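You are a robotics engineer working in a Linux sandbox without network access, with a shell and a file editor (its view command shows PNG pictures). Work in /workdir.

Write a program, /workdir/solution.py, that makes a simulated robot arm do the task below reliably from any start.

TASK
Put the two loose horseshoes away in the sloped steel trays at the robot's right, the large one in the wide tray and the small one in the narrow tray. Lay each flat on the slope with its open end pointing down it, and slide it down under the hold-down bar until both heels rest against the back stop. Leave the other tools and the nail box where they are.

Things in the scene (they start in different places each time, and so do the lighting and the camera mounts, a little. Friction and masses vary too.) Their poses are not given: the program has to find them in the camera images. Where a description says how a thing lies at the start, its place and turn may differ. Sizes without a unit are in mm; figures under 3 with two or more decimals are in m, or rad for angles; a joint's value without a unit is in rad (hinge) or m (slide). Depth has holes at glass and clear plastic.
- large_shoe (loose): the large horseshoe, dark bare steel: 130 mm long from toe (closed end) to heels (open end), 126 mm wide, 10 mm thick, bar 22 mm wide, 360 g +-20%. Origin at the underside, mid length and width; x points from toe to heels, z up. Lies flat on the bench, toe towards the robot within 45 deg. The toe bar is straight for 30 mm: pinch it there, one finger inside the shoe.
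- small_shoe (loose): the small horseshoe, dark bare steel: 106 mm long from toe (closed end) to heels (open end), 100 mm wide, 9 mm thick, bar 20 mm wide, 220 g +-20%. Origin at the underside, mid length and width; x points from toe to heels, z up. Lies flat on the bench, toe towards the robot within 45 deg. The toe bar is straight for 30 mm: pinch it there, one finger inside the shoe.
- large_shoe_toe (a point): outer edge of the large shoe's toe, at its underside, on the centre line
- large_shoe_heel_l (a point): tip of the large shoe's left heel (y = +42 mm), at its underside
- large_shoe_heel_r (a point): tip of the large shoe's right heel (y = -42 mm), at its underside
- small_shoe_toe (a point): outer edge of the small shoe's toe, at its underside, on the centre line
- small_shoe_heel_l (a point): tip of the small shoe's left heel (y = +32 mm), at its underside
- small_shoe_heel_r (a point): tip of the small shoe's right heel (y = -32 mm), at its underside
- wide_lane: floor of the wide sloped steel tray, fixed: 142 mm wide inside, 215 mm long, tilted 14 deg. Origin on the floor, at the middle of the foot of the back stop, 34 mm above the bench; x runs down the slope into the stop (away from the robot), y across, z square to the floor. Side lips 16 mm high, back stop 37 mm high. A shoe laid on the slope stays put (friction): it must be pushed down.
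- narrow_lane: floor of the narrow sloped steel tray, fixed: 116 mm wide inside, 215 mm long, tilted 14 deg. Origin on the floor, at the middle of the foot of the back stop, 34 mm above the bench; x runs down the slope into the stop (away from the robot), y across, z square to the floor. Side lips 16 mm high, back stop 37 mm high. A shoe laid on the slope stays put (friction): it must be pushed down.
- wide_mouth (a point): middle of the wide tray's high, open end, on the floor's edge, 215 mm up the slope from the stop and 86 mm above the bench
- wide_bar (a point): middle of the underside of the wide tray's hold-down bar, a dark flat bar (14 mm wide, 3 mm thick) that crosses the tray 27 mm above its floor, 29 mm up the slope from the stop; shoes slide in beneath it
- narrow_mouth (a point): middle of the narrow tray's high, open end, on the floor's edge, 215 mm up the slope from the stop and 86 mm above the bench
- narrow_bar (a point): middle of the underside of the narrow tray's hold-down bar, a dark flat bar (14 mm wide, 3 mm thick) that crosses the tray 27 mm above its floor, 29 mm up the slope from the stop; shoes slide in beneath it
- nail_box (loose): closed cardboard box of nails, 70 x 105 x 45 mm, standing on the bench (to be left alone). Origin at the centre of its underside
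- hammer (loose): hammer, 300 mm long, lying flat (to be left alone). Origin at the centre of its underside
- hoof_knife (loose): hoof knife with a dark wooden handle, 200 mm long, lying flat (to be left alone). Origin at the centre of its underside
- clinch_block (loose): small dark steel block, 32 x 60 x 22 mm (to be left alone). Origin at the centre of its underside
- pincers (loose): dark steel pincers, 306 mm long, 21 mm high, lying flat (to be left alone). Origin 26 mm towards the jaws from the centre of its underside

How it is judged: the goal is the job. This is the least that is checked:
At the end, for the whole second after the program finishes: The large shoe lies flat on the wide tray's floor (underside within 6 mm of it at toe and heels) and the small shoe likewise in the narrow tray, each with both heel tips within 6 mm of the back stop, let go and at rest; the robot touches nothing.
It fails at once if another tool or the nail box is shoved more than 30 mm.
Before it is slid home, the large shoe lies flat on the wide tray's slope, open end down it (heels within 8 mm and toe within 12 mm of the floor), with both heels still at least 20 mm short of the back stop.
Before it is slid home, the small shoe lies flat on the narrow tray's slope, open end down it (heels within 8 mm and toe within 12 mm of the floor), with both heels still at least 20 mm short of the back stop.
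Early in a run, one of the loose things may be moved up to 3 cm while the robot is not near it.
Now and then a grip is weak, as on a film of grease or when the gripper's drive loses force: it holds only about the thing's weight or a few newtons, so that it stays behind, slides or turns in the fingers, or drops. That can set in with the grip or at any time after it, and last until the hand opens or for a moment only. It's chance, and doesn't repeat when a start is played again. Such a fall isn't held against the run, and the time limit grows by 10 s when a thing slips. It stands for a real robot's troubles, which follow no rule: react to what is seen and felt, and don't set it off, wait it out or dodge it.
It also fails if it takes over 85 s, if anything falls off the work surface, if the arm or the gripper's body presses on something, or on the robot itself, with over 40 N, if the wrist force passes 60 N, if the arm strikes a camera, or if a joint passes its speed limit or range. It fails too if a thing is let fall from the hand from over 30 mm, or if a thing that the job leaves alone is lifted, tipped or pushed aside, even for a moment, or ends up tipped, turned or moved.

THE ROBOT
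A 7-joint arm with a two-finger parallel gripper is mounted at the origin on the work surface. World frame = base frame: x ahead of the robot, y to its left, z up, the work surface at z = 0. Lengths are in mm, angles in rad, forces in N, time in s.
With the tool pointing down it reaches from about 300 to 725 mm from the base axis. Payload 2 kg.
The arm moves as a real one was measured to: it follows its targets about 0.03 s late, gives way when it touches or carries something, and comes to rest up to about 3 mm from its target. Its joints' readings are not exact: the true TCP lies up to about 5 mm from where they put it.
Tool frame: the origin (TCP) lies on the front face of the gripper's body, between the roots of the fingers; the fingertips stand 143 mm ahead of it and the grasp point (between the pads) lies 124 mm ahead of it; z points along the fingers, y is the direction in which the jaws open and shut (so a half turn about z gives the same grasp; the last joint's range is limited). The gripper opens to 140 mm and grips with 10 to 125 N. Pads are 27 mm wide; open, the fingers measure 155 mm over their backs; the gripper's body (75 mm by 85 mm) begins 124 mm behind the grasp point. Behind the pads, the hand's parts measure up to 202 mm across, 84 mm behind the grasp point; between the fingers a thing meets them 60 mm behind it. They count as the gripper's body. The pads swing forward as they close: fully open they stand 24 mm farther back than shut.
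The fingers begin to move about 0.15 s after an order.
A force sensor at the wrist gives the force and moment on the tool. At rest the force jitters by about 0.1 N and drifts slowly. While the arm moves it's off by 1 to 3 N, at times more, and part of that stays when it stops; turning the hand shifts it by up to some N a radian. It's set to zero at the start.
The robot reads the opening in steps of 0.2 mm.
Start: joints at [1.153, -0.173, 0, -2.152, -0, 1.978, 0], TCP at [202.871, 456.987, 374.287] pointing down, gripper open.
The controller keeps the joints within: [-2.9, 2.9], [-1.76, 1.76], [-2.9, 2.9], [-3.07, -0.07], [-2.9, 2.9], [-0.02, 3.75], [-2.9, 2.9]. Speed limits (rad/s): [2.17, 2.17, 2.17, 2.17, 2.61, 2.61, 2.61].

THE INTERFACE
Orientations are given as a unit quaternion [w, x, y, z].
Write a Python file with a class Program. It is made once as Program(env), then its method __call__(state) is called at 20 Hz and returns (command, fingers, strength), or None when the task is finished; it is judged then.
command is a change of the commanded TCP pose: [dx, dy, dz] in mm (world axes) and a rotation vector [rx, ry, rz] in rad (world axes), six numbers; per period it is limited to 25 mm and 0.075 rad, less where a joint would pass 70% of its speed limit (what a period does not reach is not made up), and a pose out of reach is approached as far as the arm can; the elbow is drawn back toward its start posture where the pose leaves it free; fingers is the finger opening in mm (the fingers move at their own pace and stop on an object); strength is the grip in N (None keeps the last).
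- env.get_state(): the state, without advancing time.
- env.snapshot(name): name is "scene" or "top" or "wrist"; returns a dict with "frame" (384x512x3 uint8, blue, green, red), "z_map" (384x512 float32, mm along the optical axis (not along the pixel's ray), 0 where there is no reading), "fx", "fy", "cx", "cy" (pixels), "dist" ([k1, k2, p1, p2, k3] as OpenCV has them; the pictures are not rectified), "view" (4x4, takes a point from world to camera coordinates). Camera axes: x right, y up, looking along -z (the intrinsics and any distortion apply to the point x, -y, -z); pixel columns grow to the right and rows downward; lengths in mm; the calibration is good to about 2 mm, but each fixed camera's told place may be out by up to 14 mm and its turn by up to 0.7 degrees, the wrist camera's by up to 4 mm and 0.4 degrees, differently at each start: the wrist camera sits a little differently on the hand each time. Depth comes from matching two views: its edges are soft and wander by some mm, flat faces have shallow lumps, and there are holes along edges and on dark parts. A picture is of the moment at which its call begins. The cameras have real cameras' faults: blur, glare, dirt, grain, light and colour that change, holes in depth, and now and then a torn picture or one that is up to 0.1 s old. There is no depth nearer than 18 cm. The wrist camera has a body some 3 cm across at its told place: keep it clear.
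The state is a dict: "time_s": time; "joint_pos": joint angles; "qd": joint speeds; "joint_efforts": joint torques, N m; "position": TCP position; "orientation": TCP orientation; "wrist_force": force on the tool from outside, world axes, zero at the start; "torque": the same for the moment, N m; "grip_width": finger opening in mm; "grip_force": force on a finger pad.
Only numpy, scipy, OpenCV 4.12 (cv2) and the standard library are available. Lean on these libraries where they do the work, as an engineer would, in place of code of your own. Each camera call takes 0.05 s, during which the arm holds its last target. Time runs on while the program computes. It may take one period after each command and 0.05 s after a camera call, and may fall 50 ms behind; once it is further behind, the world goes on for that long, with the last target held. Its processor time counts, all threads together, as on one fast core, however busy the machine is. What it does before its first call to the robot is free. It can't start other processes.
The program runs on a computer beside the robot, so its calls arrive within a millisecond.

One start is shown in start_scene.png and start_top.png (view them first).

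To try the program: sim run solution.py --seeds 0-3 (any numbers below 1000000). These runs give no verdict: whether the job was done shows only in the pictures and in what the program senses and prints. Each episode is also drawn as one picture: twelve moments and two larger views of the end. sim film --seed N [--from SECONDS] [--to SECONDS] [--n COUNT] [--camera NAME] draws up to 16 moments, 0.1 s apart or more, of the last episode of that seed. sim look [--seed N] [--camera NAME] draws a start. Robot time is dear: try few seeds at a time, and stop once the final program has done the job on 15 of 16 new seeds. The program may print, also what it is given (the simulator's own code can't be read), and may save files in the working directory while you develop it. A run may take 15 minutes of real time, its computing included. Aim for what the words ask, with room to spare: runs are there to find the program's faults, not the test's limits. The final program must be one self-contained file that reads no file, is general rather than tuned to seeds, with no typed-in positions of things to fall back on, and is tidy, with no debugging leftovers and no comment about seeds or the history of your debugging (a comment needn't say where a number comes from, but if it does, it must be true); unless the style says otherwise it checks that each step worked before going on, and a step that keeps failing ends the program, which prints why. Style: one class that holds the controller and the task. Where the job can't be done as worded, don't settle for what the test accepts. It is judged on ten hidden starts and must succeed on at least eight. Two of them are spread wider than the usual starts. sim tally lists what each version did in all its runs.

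View /workdir/start_scene.png

View /workdir/start_top.png

```bash
cd /workdir; ls -la; sim --help; sim run --help; sim look --help; sim film --help; nproc; python3 -c "import cv2,scipy;print(cv2.__version__)"
```

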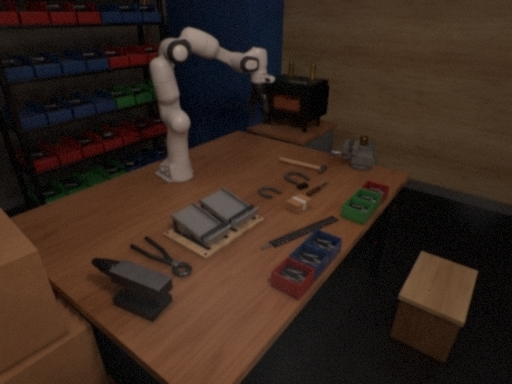

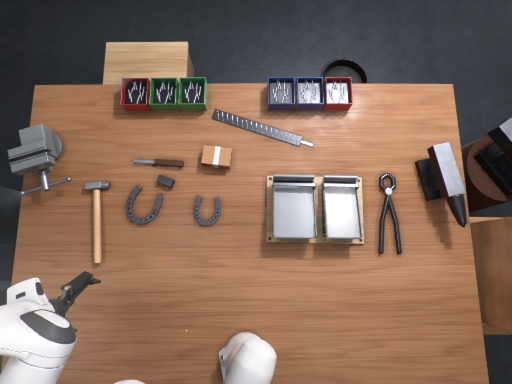

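```text
total 532
drwxr-xr-x  3 agent agent   4096 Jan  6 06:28 .
drwxr-xr-x 23 root  root    4096 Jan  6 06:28 ..
drwxr-xr-x  2 agent agent   4096 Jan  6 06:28 pics
-rw-r--r--  1 agent agent 295916 Jan  1  1970 start_scene.png
-rw-r--r--  1 agent agent 230216 Jan  1  1970 start_top.png
usage: sim [-h] {run,look,film,tally} ...

positional arguments:
  {run,look,film,tally}

options:
  -h, --help            show this help message and exit
usage: sim run [-h] [--seeds SEEDS] [--film] program

positional arguments:
  program

options:
  -h, --help     show this help message and exit
  --seeds SEEDS
  --film
usage: sim look [-h] [--seed SEED] [--camera CAMERA]

options:
  -h, --help       show this help message and exit
  --seed SEED
  --camera CAMERA
usage: sim film [-h] [--seed SEED] [--from START] [--to STOP] [--n N]
                [--camera CAMERA]

options:
  -h, --help       show this help message and exit
  --seed SEED
  --from START
  --to STOP
  --n N
  --camera CAMERA
4
4.12.0
```

```bash
cd /workdir; mkdir -p dev; cat > dev/cap.py <<'E'
import numpy as np, pickle, time, os
from scipy.spatial.transform import Rotation as R
class Program:
    def __init__(s, env):
        s.env=env; s.g=s.run(); s.d={}
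    def __call__(s, st):
        s.st=st
        return next(s.g,None)
    def snap(s,k,c):
        s.d[k]=(s.env.snapshot(c), s.env.get_state())
    def go(s,p,Rt):
        while True:
            dp=np.array(p)-s.p; dr=(Rt*s.R.inv()).as_rotvec()
            n=max(np.linalg.norm(dp)/14,np.linalg.norm(dr)/0.05,1)
            s.p=s.p+dp/n; s.R=R.from_rotvec(dr/n)*s.R
            yield (np.r_[dp/n,dr/n],140,None)
            if n==1: break
        for i in range(10): yield (np.zeros(6),140,None)
        print(s.st['time_s'],p,s.st['position'],s.st['joint_pos'],s.st['wrist_force'])
    def run(s):
        st=s.st; print(st)
        s.p=np.array(st['position']); q=st['orientation']; s.R=R.from_quat([*q[1:],q[0]])
        print(s.R.as_matrix())
        for c in ['top','scene','wrist']: s.snap(c,c)
        for c in ['top','scene','wrist']:
            d=s.d[c][0]; print(c,np.linalg.inv(d['view']).round(3),d['fx'],d['fy'],d['cx'],d['cy'],d['dist'])
        R0=s.R
        yield from s.go([430,200,374],R.from_euler('z',-1.153)*R0); s.snap('w1','wrist')
        yield from s.go([430,200,280],R.from_euler('z',-1.153)*R0); s.snap('w2','wrist')
        yield from s.go([430,-170,374],R.from_euler('z',-1.153)*R0); s.snap('w3','wrist')
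        yield from s.go([430,-170,300],R.from_euler('z',-1.153)*R0); s.snap('w4','wrist')
        n=len([f for f in os.listdir('/workdir/dev') if f.startswith('cap_')])
        pickle.dump(s.d,open(f'/workdir/dev/cap_{n}.pkl','wb'))
E
sim run dev/cap.py --seeds 0; for s in 1 2 3 4; do sim look --seed $s --camera top; done; ls pics dev
```

```text
seed 0: ran (6.95 s)
  peaks (forces smoothed over 0.04 s; joint_speed as a share of its limit): {'wrist_N': 5.9, 'joint_speed': 0.39}
  printed:
    {'time_s': 0.0, 'joint_pos': array([ 1.15299875e+00, -1.74399832e-01,  2.21074695e-06, -2.15414952e+00,
           -4.53599516e-05,  1.97771042e+00,  2.07164007e-06]), 'qd': array([-9.58216067e-04, -8.47970809e-04, -6.30749008e-04,  1.69976701e-04,
            7.32613450e-04,  1.90497174e-03, -6.86097294e-05]), 'joint_efforts': array([-2.30544094e-02, -2.59928391e+01, -1.73597801e-01,  2.48024927e+01,
            6.39962882e-01,  2.91659431e+00, -5.15485328e-02]), 'position': array([202.52820309, 456.19821469, 373.57623344]), 'orientation': array([ 5.73413234e-04,  8.38370579e-01,  5.45099745e-01, -8.43385356e-04]), 'wrist_force': array([0., 0., 0.]), 'torque': array([-0.00221088, -0.00143008, -0.00332551]), 'grip_force': 0.0, 'grip_width': 140.104}
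    [[ 4.05731113e-01  9.13992145e-01 -7.89004123e-04]
     [ 9.13990211e-01 -4.05731878e-01 -1.88092385e-03]
     [-2.03927375e-03  4.20072845e-05 -9.99997920e-01]]
    top [[ 5.000000e-03  9.820000e-01 -1.890000e-01  3.334330e+02]
     [-1.000000e+00  5.000000e-03 -1.000000e-03 -3.380200e+01]
     [ 0.000000e+00  1.890000e-01  9.820000e-01  1.276333e+03]
     [ 0.000000e+00  0.000000e+00  0.000000e+00  1.000000e+00]] 347.024 346.624 255.06 190.60399999999998 [-0.05472  0.0615   0.0004   0.00075 -0.02051]
    scene [[ 7.990000e-01 -2.800000e-01  5.330000e-01  1.404419e+03]
     [ 6.020000e-01  3.650000e-01 -7.110000e-01 -1.169481e+03]
     [ 5.000000e-03  8.880000e-01  4.600000e-01  8.236900e+02]
     [ 0.000000e+00  0.000000e+00  0.000000e+00  1.000000e+00]] 343.84000000000003 343.68000000000006 256.3 191.82 [-0.028   0.0185  0.      0.      0.    ]
    wrist [[-9.14000e-01 -3.94000e-01 -1.00000e-01  1.45900e+02]
     [ 4.06000e-01 -8.85000e-01 -2.26000e-01  3.89635e+02]
     [ 0.00000e+00 -2.47000e-01  9.69000e-01  4.55106e+02]
     [ 0.00000e+00  0.00000e+00  0.00000e+00  1.00000e+00]] 391.672 391.672 253.02800000000002 173.652 [0. 0. 0. 0. 0.]
    1.9 [430, 200, 374] [431.08808181 199.73844026 374.31148591] [ 0.6547597  -0.25490825 -0.2040164  -2.23017387 -0.05745004  1.98023227
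      0.48067435] [ 1.04040783 -0.75857401 -0.06388438]
    2.8 [430, 200, 280] [429.56003772 200.41635772 280.15837666] [ 0.59912419 -0.15817349 -0.15918167 -2.38573897 -0.0347807   2.22701439
      0.46342413] [ 0.76898328 -0.46840031 -0.44151164]
    4.75 [430, -170, 374] [ 428.80649264 -169.741486    374.85075081] [ 0.04290018 -0.3155684  -0.38269849 -2.26837806 -0.12773548  1.9698702
     -0.27226837] [ 0.20913161 -1.2403781   0.52464033]
    5.6 [430, -170, 300] [ 429.8004701  -168.64419876  299.85386787] [-0.06007416 -0.22973097 -0.30349069 -2.39701829 -0.08654619  2.17342899
     -0.30681963] [ 0.41757759 -0.42635266  0.11506496]
seed 0 drawn, picture: /workdir/pics/film_1_0.png
1 run
picture: /workdir/pics/look_1.png
picture: /workdir/pics/look_2.png
picture: /workdir/pics/look_3.png
picture: /workdir/pics/look_4.png
dev:
cap.py
cap_0.pkl

pics:
film_1_0.png
look_1.png
look_2.png
look_3.png
look_4.png
```

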